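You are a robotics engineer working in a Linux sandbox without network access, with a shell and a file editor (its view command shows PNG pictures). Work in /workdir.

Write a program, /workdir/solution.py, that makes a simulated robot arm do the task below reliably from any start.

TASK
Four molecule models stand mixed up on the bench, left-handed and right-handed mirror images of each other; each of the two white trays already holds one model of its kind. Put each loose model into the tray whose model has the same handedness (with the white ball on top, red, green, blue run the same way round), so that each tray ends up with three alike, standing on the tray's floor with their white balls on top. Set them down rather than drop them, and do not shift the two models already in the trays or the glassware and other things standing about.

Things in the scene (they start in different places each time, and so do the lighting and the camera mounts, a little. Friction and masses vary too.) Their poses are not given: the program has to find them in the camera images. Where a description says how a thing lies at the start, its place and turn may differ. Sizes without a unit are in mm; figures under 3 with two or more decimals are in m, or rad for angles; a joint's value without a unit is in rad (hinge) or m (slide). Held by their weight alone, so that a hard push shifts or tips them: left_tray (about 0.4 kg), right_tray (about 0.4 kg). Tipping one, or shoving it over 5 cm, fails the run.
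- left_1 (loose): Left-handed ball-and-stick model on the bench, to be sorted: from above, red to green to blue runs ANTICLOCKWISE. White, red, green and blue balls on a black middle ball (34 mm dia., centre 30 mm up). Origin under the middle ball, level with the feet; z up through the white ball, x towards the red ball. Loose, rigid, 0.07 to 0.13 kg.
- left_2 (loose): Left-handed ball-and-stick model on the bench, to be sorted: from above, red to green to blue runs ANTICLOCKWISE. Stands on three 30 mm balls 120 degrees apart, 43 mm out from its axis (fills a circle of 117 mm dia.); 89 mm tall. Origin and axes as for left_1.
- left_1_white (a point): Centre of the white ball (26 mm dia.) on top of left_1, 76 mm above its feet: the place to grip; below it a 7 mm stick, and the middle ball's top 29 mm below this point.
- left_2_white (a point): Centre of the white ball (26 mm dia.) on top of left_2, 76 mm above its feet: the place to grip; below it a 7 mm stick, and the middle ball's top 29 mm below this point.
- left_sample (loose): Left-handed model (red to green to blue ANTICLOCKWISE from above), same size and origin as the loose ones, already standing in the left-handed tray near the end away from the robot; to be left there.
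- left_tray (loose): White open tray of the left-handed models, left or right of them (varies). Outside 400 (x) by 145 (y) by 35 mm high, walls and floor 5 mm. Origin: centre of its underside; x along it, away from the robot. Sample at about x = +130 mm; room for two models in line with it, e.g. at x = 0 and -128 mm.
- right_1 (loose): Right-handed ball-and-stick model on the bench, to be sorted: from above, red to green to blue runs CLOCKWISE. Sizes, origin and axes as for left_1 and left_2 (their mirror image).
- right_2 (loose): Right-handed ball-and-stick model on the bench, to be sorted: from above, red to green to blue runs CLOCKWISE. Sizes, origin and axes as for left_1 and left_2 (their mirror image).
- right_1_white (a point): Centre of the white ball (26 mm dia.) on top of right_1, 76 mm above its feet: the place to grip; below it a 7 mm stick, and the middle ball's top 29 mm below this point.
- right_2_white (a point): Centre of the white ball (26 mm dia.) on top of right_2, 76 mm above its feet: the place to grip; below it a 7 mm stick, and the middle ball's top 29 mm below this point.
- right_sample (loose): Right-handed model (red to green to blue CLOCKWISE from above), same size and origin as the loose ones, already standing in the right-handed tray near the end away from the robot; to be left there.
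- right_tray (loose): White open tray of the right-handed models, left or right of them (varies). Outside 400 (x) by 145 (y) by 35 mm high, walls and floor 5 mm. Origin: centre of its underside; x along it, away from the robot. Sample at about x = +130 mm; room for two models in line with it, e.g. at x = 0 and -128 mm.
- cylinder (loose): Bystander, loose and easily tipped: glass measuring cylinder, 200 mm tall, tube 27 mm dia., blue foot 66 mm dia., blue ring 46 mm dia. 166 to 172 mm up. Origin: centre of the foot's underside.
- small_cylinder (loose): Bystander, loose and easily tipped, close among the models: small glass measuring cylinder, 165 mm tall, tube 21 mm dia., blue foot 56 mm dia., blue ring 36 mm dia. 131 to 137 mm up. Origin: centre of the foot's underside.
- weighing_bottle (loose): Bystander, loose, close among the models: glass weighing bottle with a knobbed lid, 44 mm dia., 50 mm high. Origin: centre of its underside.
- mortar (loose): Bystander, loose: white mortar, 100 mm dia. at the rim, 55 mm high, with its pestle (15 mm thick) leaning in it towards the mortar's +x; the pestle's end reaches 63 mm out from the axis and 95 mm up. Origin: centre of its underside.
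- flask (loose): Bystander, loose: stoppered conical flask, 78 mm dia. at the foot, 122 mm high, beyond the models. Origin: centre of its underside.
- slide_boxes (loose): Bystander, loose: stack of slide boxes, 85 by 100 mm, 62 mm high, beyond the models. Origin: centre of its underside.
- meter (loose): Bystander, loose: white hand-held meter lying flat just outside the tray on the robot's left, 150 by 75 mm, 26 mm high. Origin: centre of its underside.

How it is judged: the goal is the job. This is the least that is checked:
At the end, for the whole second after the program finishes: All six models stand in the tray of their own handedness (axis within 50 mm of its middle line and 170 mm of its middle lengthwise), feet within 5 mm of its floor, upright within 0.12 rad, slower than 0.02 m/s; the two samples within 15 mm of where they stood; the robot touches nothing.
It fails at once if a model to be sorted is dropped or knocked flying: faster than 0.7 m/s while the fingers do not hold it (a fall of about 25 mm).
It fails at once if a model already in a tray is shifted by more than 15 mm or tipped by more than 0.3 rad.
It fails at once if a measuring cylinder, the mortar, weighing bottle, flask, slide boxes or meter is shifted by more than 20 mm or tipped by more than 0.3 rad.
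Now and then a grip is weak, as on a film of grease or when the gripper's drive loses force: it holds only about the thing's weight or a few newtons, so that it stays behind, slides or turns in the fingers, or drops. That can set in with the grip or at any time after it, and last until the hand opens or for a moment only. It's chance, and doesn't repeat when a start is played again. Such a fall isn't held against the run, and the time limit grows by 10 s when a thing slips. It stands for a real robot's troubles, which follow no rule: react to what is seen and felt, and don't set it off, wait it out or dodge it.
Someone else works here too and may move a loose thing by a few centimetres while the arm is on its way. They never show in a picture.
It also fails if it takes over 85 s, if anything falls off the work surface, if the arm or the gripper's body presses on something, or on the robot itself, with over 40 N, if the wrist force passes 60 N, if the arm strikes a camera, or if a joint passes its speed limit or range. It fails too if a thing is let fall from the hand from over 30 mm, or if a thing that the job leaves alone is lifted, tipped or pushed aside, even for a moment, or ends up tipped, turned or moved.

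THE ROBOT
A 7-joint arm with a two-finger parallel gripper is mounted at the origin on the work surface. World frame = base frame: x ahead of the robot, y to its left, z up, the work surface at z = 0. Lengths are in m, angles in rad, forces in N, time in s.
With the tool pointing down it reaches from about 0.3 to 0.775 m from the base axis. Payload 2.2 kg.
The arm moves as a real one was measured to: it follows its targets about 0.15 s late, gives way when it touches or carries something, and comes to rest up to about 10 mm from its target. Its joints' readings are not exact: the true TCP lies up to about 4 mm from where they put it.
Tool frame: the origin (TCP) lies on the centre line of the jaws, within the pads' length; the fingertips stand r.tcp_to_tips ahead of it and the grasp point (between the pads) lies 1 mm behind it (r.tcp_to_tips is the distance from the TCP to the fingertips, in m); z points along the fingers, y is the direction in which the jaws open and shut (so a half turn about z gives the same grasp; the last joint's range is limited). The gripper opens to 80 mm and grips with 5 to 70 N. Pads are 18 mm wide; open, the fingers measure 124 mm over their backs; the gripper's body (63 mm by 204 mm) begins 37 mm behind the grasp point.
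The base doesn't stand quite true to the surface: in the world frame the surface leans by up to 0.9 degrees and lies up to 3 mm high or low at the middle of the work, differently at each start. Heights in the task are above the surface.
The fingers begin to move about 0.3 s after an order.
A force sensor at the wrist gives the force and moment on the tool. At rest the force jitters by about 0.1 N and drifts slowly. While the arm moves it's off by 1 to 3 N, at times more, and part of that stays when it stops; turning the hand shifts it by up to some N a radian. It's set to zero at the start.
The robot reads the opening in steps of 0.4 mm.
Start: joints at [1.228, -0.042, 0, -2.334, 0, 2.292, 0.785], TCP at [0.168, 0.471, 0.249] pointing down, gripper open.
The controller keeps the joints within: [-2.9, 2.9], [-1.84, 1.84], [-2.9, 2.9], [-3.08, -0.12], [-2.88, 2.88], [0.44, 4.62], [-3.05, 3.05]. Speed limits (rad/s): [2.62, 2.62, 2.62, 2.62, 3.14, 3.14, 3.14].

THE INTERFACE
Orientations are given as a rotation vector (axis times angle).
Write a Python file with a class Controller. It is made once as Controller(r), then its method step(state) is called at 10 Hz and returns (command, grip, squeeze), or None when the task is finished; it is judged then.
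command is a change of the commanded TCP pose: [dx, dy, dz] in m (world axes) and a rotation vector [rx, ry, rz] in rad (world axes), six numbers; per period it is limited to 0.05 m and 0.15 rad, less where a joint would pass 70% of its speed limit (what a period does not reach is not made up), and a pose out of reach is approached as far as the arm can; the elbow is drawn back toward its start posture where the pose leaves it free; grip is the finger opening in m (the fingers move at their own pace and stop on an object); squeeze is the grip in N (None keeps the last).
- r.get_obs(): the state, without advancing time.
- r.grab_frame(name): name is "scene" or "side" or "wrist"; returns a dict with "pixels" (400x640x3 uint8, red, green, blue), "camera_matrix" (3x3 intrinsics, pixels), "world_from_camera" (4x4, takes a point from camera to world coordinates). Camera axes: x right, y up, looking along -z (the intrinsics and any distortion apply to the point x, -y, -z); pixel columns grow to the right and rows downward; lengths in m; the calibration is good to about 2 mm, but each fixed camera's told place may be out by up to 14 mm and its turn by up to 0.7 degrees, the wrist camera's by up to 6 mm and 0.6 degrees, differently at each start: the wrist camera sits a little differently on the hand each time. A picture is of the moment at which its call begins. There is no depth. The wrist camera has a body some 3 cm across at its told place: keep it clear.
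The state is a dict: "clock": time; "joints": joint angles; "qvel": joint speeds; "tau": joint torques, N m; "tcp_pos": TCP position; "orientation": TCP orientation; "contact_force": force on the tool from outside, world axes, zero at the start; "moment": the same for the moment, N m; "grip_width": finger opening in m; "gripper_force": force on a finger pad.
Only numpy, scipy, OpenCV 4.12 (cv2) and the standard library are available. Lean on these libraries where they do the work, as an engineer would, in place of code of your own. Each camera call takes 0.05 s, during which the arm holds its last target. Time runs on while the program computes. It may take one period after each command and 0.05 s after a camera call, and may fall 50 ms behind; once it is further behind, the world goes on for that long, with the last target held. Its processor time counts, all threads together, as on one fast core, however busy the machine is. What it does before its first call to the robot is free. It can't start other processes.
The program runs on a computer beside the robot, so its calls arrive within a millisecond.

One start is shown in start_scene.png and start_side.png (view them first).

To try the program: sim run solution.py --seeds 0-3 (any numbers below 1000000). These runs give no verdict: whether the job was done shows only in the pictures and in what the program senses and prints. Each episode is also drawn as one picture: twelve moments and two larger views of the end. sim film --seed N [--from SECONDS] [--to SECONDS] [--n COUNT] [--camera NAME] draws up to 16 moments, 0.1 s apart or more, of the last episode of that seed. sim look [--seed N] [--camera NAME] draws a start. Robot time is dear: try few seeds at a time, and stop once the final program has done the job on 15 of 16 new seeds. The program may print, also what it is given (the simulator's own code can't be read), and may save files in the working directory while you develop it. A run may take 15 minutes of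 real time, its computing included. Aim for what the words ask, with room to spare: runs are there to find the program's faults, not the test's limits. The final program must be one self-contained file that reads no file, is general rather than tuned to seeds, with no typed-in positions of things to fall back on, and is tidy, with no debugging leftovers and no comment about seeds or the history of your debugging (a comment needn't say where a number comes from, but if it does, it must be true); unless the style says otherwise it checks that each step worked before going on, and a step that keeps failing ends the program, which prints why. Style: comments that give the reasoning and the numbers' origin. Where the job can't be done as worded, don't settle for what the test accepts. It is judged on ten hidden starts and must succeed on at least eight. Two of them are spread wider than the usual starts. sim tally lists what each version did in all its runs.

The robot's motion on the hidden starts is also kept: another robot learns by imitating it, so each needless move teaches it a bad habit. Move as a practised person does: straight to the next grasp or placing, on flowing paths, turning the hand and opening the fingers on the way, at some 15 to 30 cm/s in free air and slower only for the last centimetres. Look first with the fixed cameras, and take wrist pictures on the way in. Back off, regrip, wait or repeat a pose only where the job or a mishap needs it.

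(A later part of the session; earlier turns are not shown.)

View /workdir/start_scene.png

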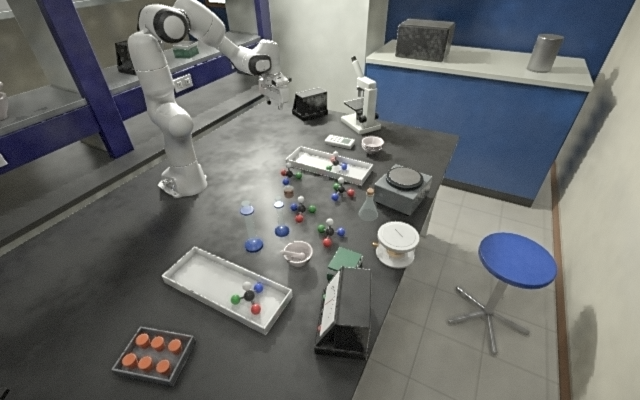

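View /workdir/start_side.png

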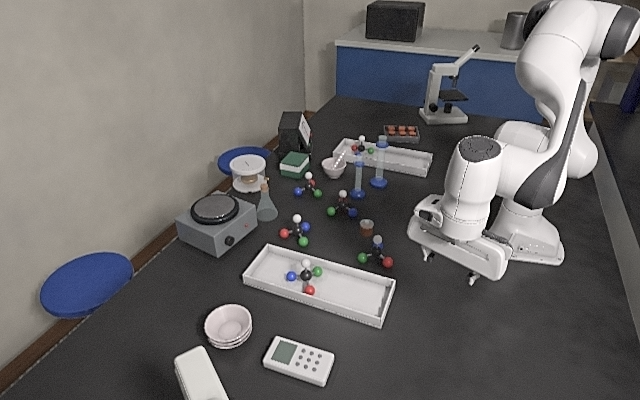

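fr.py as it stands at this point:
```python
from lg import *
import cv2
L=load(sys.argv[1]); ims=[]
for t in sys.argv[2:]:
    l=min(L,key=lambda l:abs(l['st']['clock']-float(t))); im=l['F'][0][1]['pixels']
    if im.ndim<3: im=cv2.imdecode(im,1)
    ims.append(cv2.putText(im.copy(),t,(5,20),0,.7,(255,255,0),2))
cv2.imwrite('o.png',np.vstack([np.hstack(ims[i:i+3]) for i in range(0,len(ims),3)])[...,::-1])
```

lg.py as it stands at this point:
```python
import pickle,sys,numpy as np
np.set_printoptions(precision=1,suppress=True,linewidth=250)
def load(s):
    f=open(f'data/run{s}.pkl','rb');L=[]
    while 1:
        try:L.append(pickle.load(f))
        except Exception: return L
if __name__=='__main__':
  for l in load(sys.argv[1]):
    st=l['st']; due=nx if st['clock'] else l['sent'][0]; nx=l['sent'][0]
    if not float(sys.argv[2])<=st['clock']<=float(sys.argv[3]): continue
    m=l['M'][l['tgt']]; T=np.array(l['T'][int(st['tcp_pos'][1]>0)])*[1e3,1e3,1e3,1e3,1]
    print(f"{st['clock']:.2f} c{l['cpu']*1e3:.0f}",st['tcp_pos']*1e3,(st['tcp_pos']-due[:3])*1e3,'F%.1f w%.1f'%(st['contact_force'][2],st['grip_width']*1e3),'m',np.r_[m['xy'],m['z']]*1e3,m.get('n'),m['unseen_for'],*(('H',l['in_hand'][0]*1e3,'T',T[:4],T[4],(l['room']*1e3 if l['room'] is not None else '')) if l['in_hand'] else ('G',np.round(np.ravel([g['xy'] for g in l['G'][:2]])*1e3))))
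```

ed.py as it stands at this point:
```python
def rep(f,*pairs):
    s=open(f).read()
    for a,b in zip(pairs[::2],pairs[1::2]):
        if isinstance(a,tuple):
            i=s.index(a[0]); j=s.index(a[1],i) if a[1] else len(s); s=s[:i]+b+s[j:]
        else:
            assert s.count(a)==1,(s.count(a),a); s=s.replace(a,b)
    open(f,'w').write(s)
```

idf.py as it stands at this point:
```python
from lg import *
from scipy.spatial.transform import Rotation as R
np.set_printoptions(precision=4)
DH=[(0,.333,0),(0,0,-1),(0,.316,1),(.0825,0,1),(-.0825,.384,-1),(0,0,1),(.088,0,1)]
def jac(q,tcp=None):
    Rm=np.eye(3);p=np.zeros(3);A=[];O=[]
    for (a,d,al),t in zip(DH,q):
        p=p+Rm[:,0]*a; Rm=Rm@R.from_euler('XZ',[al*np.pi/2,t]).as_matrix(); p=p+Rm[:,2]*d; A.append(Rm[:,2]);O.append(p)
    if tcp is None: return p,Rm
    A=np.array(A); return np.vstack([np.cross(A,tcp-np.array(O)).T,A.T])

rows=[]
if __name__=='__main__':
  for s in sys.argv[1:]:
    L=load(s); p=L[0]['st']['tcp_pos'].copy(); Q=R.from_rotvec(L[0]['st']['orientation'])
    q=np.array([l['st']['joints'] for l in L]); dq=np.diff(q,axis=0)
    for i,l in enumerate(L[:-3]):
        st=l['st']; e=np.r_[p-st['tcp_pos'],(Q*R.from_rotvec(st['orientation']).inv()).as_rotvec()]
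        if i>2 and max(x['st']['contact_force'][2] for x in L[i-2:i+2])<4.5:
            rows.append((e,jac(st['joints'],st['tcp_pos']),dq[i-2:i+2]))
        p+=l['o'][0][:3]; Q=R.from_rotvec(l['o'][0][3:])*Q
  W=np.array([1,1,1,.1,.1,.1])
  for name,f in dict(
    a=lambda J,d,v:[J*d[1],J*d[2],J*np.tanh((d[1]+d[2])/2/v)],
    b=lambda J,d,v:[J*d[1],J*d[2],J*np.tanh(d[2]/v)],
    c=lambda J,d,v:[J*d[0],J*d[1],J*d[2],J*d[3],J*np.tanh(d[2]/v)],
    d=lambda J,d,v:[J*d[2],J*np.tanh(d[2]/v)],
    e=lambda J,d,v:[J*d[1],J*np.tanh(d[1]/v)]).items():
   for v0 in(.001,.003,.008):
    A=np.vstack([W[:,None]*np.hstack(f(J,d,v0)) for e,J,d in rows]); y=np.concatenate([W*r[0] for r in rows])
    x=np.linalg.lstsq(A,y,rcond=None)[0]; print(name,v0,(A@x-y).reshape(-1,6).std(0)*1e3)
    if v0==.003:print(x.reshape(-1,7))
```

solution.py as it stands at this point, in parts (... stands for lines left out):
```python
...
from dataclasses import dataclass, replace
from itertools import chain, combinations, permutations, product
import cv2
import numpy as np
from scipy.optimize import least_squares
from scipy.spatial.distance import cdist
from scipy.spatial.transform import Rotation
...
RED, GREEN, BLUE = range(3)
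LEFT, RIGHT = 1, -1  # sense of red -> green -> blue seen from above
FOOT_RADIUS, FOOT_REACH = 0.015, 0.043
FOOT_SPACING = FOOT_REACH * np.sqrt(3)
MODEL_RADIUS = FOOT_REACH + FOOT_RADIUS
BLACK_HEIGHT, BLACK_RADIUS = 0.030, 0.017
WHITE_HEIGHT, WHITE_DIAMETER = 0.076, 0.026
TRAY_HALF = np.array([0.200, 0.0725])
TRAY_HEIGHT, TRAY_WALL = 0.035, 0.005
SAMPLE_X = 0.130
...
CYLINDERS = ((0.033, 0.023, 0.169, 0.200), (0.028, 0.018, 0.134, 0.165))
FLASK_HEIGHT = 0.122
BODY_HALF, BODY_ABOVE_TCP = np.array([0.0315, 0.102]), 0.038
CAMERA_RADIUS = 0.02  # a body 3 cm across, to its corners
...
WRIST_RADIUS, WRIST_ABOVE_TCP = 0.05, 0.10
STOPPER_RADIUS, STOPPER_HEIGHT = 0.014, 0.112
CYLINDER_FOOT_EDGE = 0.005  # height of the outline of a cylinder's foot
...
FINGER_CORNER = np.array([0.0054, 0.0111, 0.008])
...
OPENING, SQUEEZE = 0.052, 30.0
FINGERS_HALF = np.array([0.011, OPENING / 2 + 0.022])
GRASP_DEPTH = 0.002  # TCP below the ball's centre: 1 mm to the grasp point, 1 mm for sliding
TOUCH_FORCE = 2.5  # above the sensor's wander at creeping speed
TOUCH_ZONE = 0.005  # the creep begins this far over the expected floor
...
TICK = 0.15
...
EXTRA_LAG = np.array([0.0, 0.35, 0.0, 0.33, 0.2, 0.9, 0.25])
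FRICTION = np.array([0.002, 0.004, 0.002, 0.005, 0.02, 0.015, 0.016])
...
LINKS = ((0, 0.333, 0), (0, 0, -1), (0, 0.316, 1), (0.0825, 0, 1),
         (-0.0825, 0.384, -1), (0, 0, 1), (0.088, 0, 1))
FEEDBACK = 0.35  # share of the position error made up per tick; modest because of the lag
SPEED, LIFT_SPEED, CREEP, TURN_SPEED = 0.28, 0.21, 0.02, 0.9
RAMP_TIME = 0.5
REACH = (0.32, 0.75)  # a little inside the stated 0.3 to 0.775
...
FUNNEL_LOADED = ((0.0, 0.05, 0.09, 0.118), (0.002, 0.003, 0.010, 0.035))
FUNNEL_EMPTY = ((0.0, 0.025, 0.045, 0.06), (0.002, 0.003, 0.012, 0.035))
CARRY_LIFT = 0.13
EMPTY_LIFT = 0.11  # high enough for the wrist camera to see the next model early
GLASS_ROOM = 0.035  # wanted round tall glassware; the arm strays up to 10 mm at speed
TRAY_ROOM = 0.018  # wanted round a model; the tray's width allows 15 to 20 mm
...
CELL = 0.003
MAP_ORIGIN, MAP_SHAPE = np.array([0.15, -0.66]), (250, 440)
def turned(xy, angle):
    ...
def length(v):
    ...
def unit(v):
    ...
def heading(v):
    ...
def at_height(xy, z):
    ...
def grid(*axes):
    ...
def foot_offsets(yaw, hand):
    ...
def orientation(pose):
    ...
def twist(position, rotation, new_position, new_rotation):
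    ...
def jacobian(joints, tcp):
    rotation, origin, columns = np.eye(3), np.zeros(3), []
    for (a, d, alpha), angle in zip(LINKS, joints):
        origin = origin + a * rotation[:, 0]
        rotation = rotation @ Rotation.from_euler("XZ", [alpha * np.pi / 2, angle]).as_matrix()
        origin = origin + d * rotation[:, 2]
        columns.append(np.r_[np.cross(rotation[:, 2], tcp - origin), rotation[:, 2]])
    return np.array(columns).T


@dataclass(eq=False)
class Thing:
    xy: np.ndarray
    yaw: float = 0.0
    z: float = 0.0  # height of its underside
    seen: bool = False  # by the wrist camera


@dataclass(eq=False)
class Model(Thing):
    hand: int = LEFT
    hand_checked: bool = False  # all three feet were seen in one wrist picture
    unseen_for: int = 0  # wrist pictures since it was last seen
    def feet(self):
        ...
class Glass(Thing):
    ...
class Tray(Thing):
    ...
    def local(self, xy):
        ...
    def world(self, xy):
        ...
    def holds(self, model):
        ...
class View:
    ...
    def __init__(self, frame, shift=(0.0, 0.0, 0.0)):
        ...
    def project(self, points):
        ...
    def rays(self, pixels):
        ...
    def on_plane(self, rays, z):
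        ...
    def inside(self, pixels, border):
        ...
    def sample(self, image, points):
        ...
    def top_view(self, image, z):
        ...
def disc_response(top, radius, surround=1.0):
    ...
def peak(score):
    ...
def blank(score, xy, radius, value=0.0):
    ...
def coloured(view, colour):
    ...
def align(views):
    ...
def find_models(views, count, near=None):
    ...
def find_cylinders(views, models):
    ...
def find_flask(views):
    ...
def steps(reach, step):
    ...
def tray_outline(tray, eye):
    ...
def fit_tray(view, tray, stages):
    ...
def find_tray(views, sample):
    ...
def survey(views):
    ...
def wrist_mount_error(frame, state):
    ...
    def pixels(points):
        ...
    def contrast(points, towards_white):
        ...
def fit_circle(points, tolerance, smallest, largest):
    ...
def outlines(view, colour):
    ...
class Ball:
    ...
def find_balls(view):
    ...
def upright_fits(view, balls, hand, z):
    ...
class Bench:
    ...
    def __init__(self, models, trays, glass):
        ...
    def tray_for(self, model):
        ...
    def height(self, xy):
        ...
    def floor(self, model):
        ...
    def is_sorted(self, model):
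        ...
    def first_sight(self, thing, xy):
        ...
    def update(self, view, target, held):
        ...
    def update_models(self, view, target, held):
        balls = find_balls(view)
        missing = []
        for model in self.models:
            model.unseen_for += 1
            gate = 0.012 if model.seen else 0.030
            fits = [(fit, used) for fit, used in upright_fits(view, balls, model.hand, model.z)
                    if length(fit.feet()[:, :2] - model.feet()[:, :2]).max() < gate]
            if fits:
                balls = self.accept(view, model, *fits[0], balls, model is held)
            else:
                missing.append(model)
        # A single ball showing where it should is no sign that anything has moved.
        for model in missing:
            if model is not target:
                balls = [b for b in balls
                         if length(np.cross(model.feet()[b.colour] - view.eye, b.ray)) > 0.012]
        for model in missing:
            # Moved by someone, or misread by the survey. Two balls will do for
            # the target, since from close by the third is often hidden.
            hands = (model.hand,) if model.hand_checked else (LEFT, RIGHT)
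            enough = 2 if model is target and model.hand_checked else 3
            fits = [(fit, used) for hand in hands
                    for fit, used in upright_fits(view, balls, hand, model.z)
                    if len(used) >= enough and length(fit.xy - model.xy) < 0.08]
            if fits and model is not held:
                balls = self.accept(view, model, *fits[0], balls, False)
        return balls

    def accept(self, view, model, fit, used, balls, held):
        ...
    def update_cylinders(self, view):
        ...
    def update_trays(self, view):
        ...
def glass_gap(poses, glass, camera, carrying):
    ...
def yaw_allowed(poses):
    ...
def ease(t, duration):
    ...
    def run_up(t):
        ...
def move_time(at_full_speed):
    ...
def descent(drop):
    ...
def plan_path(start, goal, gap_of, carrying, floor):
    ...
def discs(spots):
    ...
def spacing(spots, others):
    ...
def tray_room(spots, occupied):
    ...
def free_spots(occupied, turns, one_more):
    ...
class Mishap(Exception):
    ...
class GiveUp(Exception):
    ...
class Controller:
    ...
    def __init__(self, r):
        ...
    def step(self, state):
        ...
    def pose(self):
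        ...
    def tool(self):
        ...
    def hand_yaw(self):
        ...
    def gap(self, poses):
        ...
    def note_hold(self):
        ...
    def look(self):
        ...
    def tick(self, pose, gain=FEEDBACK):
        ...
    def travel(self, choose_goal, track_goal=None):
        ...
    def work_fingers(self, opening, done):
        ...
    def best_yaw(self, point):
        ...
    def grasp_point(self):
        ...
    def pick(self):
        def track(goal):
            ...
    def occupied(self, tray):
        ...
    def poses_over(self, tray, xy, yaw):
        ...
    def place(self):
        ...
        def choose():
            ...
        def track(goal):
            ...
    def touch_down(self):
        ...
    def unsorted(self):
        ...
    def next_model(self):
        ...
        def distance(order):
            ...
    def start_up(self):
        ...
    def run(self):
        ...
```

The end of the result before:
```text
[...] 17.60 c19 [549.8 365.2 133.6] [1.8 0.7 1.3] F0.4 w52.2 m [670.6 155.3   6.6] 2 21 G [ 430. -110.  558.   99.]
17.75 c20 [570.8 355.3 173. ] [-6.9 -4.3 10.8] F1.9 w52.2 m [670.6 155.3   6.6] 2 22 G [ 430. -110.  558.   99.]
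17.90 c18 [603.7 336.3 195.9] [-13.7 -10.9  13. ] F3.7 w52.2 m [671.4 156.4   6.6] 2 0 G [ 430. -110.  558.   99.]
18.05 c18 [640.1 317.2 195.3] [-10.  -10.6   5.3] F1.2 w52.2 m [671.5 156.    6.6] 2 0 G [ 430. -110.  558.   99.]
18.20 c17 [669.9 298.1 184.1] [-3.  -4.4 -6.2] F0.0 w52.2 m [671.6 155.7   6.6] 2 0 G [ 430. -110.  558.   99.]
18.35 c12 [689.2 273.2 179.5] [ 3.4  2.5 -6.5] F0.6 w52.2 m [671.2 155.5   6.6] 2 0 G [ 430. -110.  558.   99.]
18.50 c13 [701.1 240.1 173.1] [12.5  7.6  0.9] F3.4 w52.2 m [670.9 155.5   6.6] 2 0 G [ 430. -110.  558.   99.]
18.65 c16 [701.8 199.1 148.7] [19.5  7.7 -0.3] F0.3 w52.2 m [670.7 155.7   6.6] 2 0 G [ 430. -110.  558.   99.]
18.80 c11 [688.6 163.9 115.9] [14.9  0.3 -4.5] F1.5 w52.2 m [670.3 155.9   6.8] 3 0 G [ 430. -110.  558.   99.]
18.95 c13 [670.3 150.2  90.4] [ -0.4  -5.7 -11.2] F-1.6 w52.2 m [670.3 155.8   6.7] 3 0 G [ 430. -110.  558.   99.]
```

```bash
cd /workdir; python3 fr.py 20 2.8 3.1 6.2 7.4 8.3 9.5; python3 lg.py 20 2.4 5
```

View /workdir/o.png

View /workdir/pics/film_29_6.png

```text
2.47 c20 [510.7 232.9 223.4] [-3.1  0.9 -0.7] F0.9 w52.2 m [556.7 128.8   5.8] 3 0 G [324. 243. 419. 192.]
2.62 c19 [532.5 197.3 197. ] [ 0.3  3.3 -1. ] F0.3 w52.2 m [557.  128.6   6.1] 3 0 G [324. 243. 419. 191.]
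2.77 c18 [548.8 161.2 165.4] [ 1.7  4.1 -2.1] F-0.5 w52.2 m [557.2 128.2   6. ] 3 0 G [324. 243. 420. 190.]
2.92 c14 [557.2 132.5 134.9] [ 2.2 -1.9 -2. ] F-0.2 w52.2 m [557.5 128.1   6. ] 2 0 G [324. 243. 420. 190.]
3.07 c11 [557.  124.7 109.9] [-0.2 -3.6 -1.9] F-0.4 w52.2 m [557.8 128.    6. ] 2 0 G [324. 243. 420. 190.]
3.22 c8 [554.5 128.6  96.3] [-3.   0.5 -0. ] F-0.5 w52.2 m [558.  128.2   6. ] 2 0 G [324. 243. 420. 190.]
3.37 c12 [554.6 130.9  92.3] [-3.3  2.9  5.2] F0.2 w52.2 m [558.  128.2   6. ] 2 0 G [324. 243. 420. 190.]
3.52 c12 [554.7 130.1  89.1] [-3.2  2.   7.4] F-0.1 w52.2 m [558.  128.3   6. ] 2 0 G [324. 243. 420. 190.]
3.67 c10 [553.9 128.8  85.3] [-4.1  0.6  5.3] F0.1 w52.2 m [558.1 128.3   6. ] 2 0 G [324. 243. 420. 190.]
3.82 c11 [553.5 128.5  83.1] [-4.5  0.2  3.1] F0.0 w52.2 m [558.1 128.3   6. ] 2 0 G [324. 243. 420. 190.]
3.97 c11 [554.1 128.8  82. ] [-4.   0.5  2. ] F0.1 w52.2 m [558.1 128.3   6. ] 2 0 G [324. 243. 420. 190.]
4.12 c10 [555.6 128.9  80.8] [-2.5  0.7  0.9] F-0.2 w52.2 m [558.2 128.3   6. ] 2 0 G [324. 243. 420. 190.]
4.27 c11 [557.1 129.2  79.8] [-1.1  0.9 -0.2] F-0.1 w52.2 m [558.1 128.3   6. ] 2 0 G [324. 243. 420. 190.]
4.42 c8 [558.1 129.2  79.3] [ 0.   0.9 -0.7] F-0.2 w52.2 m [558.2 128.2   6. ] 2 0 G [324. 243. 420. 190.]
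4.57 c13 [558.8 128.9  79.3] [ 0.7  0.6 -0.7] F0.1 w45.7 m [558.2 128.2   6. ] 2 0 G [324. 243. 420. 190.]
4.72 c8 [558.9 128.8  79.1] [ 0.8  0.5 -0.8] F0.0 w31.4 m [558.2 128.2   6. ] 2 0 G [324. 243. 420. 190.]
4.87 c10 [559.1 128.8  79. ] [ 1.   0.5 -0.9] F1.1 w24.6 m [560.4 127.5   6. ] 2 0 G [324. 243. 420. 190.]
```

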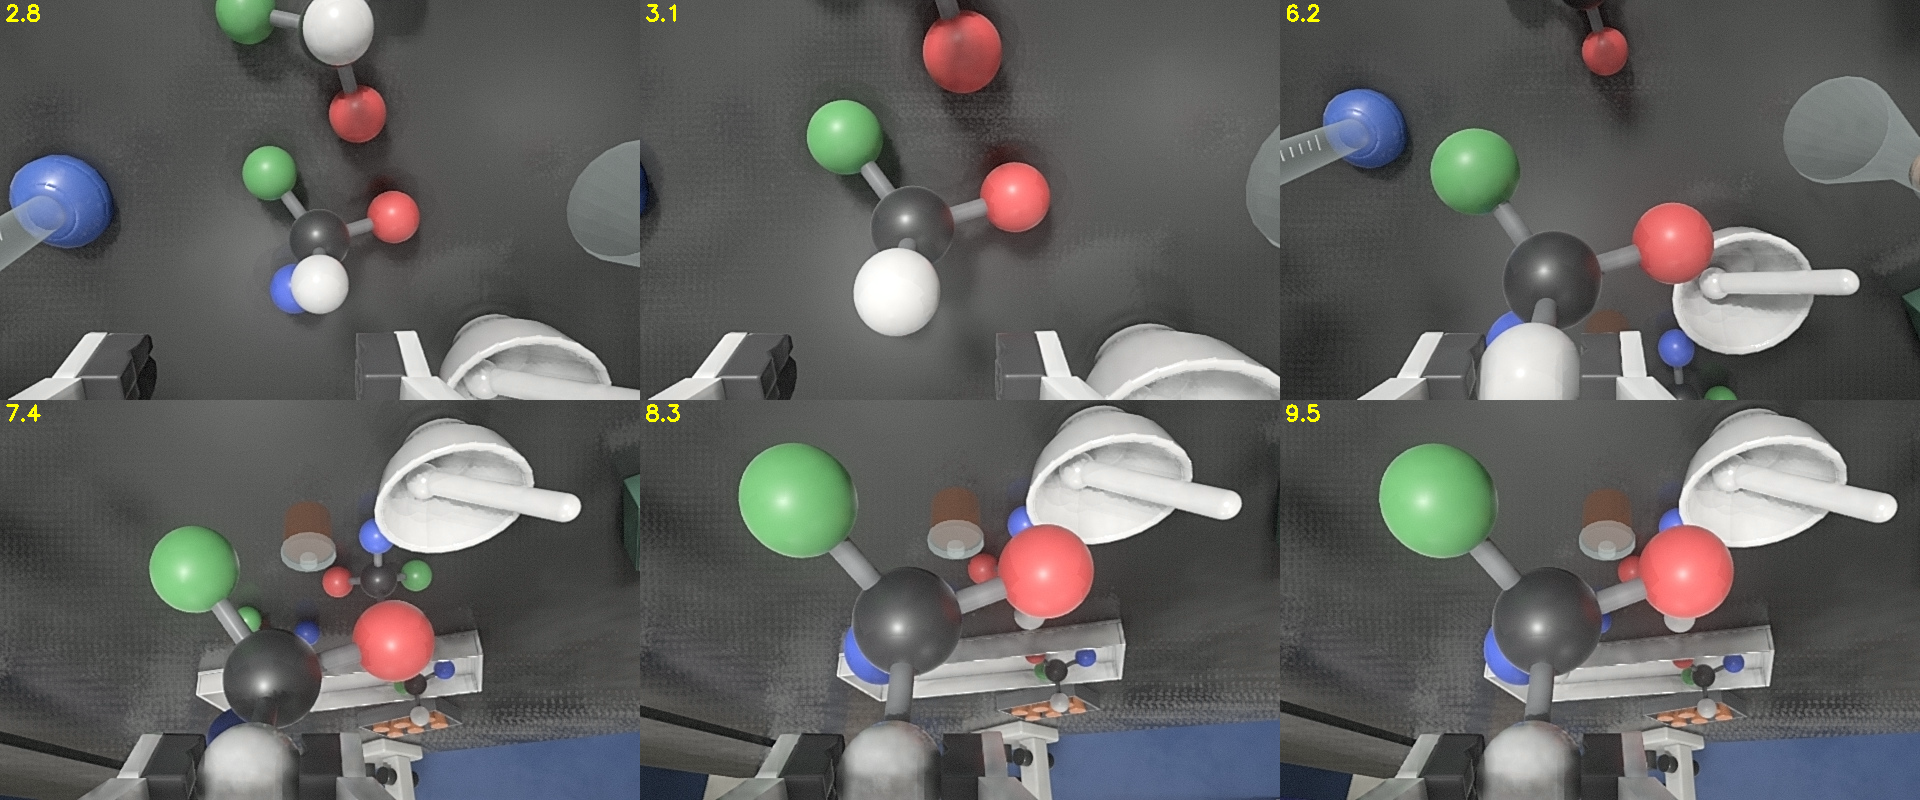

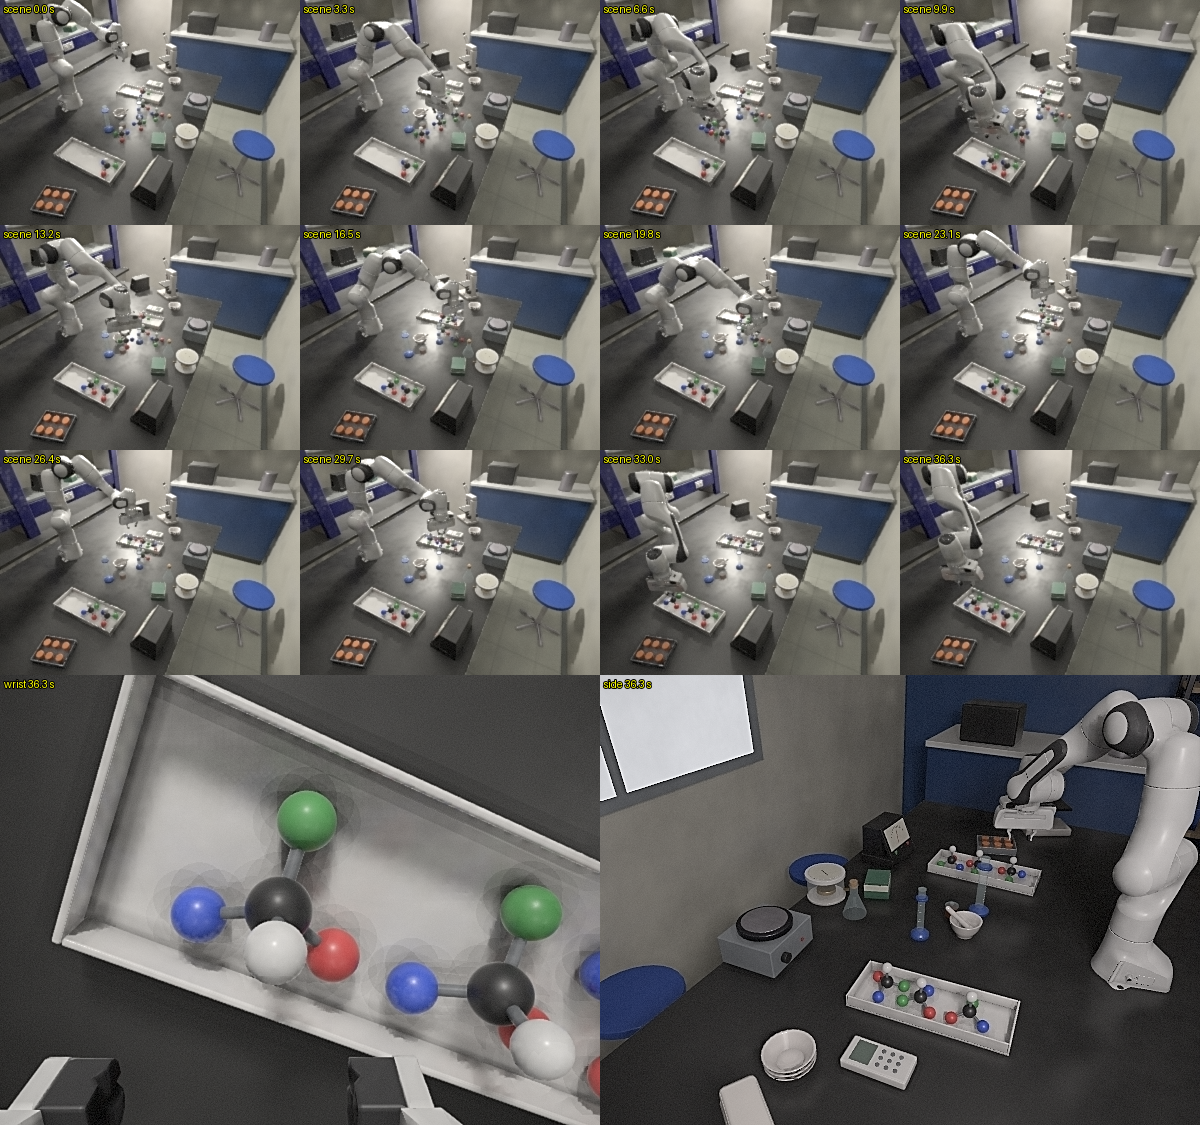

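```bash
cd /workdir; python3 lg.py 20 1.5 2.5; python3 - <<'E'
from ed import rep
rep('idf.py',("    a=lambda","   for v0"),'''    b=lambda J,d,v:[J*d[2],J*(d[3]-d[1]),J*np.tanh(d[2]/v)],
    a=lambda J,d,v:[J*d[1],J*d[2],J*d[3],J*np.tanh(d[2]/v)],
    c=lambda J,d,v:[J*d[0],J*d[1],J*d[2],J*d[3],J*np.tanh(d[2]/v)],
    d=lambda J,d,v:[J*d[2],J*np.tanh(d[2]/v)],
    e=lambda J,d,v:[J*d[2],J*np.tanh(d[2]/v),np.c_[np.diag(J@(d[2]-d[1])),np.zeros(6)],np.c_[np.diag(J@(d[3]-d[2])),np.zeros(6)]]).items():
''',"(.001,.003,.008)","(.003,)")
E
python3 idf.py 6
```

```text
1.57 c19 [361.6 396.7 247.2] [ 0.4  0.6 -1. ] F-0.4 w52.2 m [558.9 125.8   0. ] 2 0 G [324. 247. 419. 191.]
1.72 c20 [392.3 374.9 247.8] [-0.1 -0.5 -0.5] F-0.1 w52.2 m [558.  126.6   1.2] 3 0 G [323. 244. 416. 195.]
1.87 c18 [420.6 351.7 248.7] [-0.6 -0.3  0.4] F0.2 w52.2 m [557.5 127.5   2.4] 3 0 G [323. 244. 418. 193.]
2.02 c19 [446.7 325.4 249.2] [-1.  -0.8  0.6] F1.1 w52.2 m [557.1 128.1   3.5] 3 0 G [323. 245. 418. 193.]
2.17 c19 [470.4 297.2 248.7] [-1.2 -0.9  0.3] F1.4 w52.2 m [556.7 128.6   4.4] 3 0 G [324. 244. 419. 193.]
2.32 c21 [489.2 266.1 240.6] [-4.  -1.5 -0.2] F0.4 w52.2 m [556.7 128.9   5.1] 3 0 G [324. 243. 418. 192.]
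2.47 c20 [510.7 232.9 223.4] [-3.1  0.9 -0.7] F0.9 w52.2 m [556.7 128.8   5.8] 3 0 G [324. 243. 419. 192.]
b 0.003 [4.2789 3.2204 3.8869 0.9506 1.1319 0.9912]
[[ 1.0219  1.2592  0.9533  1.3376  1.1031  1.6462  1.2466]
 [ 0.1421  0.1457 -0.1132  0.1076 -0.1655  0.1051 -0.0334]
 [ 0.0022  0.0058 -0.0004  0.0034  0.0193  0.0152  0.0141]]
a 0.003 [4.2363 3.2106 3.8307 0.9234 1.0902 1.0067]
[[-0.059  -0.0354  0.0472  0.0359  0.348   0.192   0.177 ]
 [ 0.8739  1.0697  1.083   1.0891  0.7786  1.1622  0.9813]
 [ 0.223   0.2603 -0.1855  0.2514  0.0348  0.4095  0.1114]
 [ 0.0019  0.0054 -0.0004  0.0031  0.0192  0.0133  0.0136]]
c 0.003 [4.2333 3.1541 3.7637 0.9097 1.0999 1.0234]
[[ 0.092   0.1162  0.1635  0.1204  0.438   0.2529  0.3158]
 [-0.2822 -0.2438 -0.209  -0.1707 -0.1664 -0.2256 -0.429 ]
 [ 1.0808  1.2275  1.2321  1.229   1.0095  1.4637  1.4399]
 [ 0.1309  0.2122 -0.2241  0.2125  0.0008  0.3308 -0.0515]
 [ 0.0023  0.0053 -0.0003  0.0032  0.0189  0.0122  0.0142]]
d 0.003 [4.3032 3.3375 4.5686 0.9955 1.1511 0.9825]
[[ 1.0282  1.2498  0.9847  1.3145  0.9488  1.6098  1.2435]
 [ 0.0018  0.0059 -0.0001  0.0046  0.0222  0.0164  0.0144]]
e 0.003 [4.183  3.2255 3.8461 0.9771 1.0432 0.9631]
[[ 1.054   1.3172  0.9742  1.3513  0.9517  1.6583  1.2364]
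 [ 0.0011  0.0047 -0.0006  0.0037  0.021   0.0161  0.0144]
 [ 0.2358  0.0402 -0.0621 -0.146   0.1677  0.3069  0.    ]
 [-0.143   0.1023  0.3499  0.6196  0.732  -0.2827  0.    ]]
```

```bash
cd /workdir; python3 - <<'E'
from lg import *
L=load(20)
for l in L[:40:2]: print('%.2f'%l['st']['clock'],*[(np.round(m['xy']*1e3),m['unseen_for']) for m in l['M'][1:]])
from ed import rep
rep('idf.py',"    x=np.linalg","    A=A[18:]-A[:-18];y=y[18:]-y[:-18]\n    x=np.linalg")
E
python3 idf.py 6
```

```text
0.00 (array([ 435., -207.]), 0) (array([ 588., -114.]), 0) (array([573., 108.]), 0) (array([618., 213.]), 0) (array([600., 435.]), 0)
0.67 (array([ 428., -202.]), 2) (array([ 581., -109.]), 2) (array([566., 113.]), 2) (array([611., 218.]), 2) (array([593., 440.]), 2)
0.97 (array([ 428., -202.]), 4) (array([ 581., -109.]), 4) (array([566., 113.]), 4) (array([611., 218.]), 4) (array([593., 440.]), 4)
1.27 (array([ 428., -202.]), 6) (array([ 581., -109.]), 6) (array([566., 113.]), 6) (array([611., 218.]), 6) (array([593., 440.]), 6)
1.57 (array([ 428., -202.]), 8) (array([ 581., -109.]), 8) (array([559., 126.]), 0) (array([611., 218.]), 8) (array([594., 433.]), 8)
1.87 (array([ 427., -200.]), 10) (array([ 580., -107.]), 10) (array([557., 127.]), 0) (array([600., 227.]), 0) (array([595., 433.]), 10)
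2.17 (array([ 427., -200.]), 12) (array([ 580., -107.]), 12) (array([557., 129.]), 0) (array([599., 227.]), 0) (array([595., 433.]), 12)
2.47 (array([ 427., -200.]), 14) (array([ 580., -107.]), 14) (array([557., 129.]), 0) (array([599., 227.]), 0) (array([595., 433.]), 14)
2.77 (array([ 427., -200.]), 16) (array([ 580., -107.]), 16) (array([557., 128.]), 0) (array([599., 226.]), 0) (array([595., 433.]), 16)
3.07 (array([ 427., -200.]), 18) (array([ 580., -107.]), 18) (array([558., 128.]), 0) (array([599., 226.]), 2) (array([595., 433.]), 18)
3.37 (array([ 427., -200.]), 20) (array([ 580., -107.]), 20) (array([558., 128.]), 0) (array([599., 226.]), 4) (array([595., 433.]), 20)
3.67 (array([ 427., -200.]), 22) (array([ 580., -107.]), 22) (array([558., 128.]), 0) (array([599., 226.]), 6) (array([595., 433.]), 22)
3.97 (array([ 427., -200.]), 24) (array([ 580., -107.]), 24) (array([558., 128.]), 0) (array([599., 226.]), 8) (array([595., 433.]), 24)
4.27 (array([ 427., -200.]), 26) (array([ 580., -107.]), 26) (array([558., 128.]), 0) (array([599., 226.]), 10) (array([595., 433.]), 26)
4.57 (array([ 427., -200.]), 28) (array([ 580., -107.]), 28) (array([558., 128.]), 0) (array([599., 226.]), 12) (array([595., 433.]), 28)
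4.87 (array([ 427., -200.]), 30) (array([ 580., -107.]), 30) (array([560., 127.]), 0) (array([599., 226.]), 14) (array([595., 433.]), 30)
5.17 (array([ 427., -200.]), 32) (array([ 580., -107.]), 32) (array([561., 128.]), 0) (array([599., 226.]), 16) (array([595., 433.]), 32)
5.47 (array([ 427., -200.]), 34) (array([ 580., -107.]), 34) (array([562., 127.]), 0) (array([599., 226.]), 18) (array([595., 433.]), 34)
5.77 (array([ 427., -200.]), 36) (array([ 580., -107.]), 36) (array([558., 133.]), 0) (array([599., 226.]), 20) (array([595., 433.]), 36)
6.07 (array([ 427., -200.]), 38) (array([ 580., -107.]), 38) (array([554., 129.]), 0) (array([599., 226.]), 22) (array([595., 433.]), 38)
b 0.003 [4.8567 3.1141 4.1561 0.9965 1.2616 0.8053]
[[ 0.9435  1.2285  0.9528  1.3032  1.2475  1.6062  1.2699]
 [ 0.1508  0.1951 -0.0767  0.1678  0.1891  0.2426  0.0975]
 [ 0.0006  0.0051  0.0026  0.0027  0.0082  0.0127  0.0094]]
a 0.003 [4.7785 3.1137 3.9968 0.9478 1.1852 0.8106]
[[-0.1157 -0.0323  0.0139 -0.0117 -0.0126  0.1082 -0.0126]
 [ 0.8957  0.9837  1.0689  1.0643  1.0028  1.0972  1.1408]
 [ 0.1792  0.3652 -0.1382  0.3213  0.3478  0.6021  0.1841]
 [ 0.0005  0.0044  0.0027  0.0026  0.0083  0.0109  0.0093]]
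c 0.003 [4.762  3.0897 4.0047 0.9413 1.1864 0.8042]
[[ 0.0527 -0.0046  0.1152  0.0438  0.0443  0.0084 -0.0302]
 [-0.2456 -0.0231 -0.1602 -0.0942 -0.041   0.0962  0.0481]
 [ 1.0271  0.9755  1.2003  1.1329  1.0371  1.1057  1.0909]
 [ 0.1151  0.3669 -0.1713  0.2996  0.3238  0.6018  0.1951]
 [ 0.0008  0.0045  0.0024  0.0027  0.0082  0.0108  0.0095]]
d 0.003 [5.1351 3.4333 6.2416 1.061  1.2711 0.8143]
[[0.9529 1.2129 0.9883 1.2926 1.0801 1.5679 1.2246]
 [0.0003 0.0057 0.0027 0.0038 0.0126 0.0137 0.0114]]
e 0.003 [4.729  3.0821 3.7488 0.976  1.1022 0.7491]
[[ 0.9668  1.3478  0.953   1.3438  1.1091  1.6597  1.1962]
 [-0.0004  0.0035  0.002   0.0028  0.0103  0.0134  0.0117]
 [ 0.3244  0.0975 -0.057  -0.2033  0.0042  0.4083  0.    ]
 [-0.192   0.0945  0.4277  0.7043  0.6042 -0.2882  0.    ]]
```

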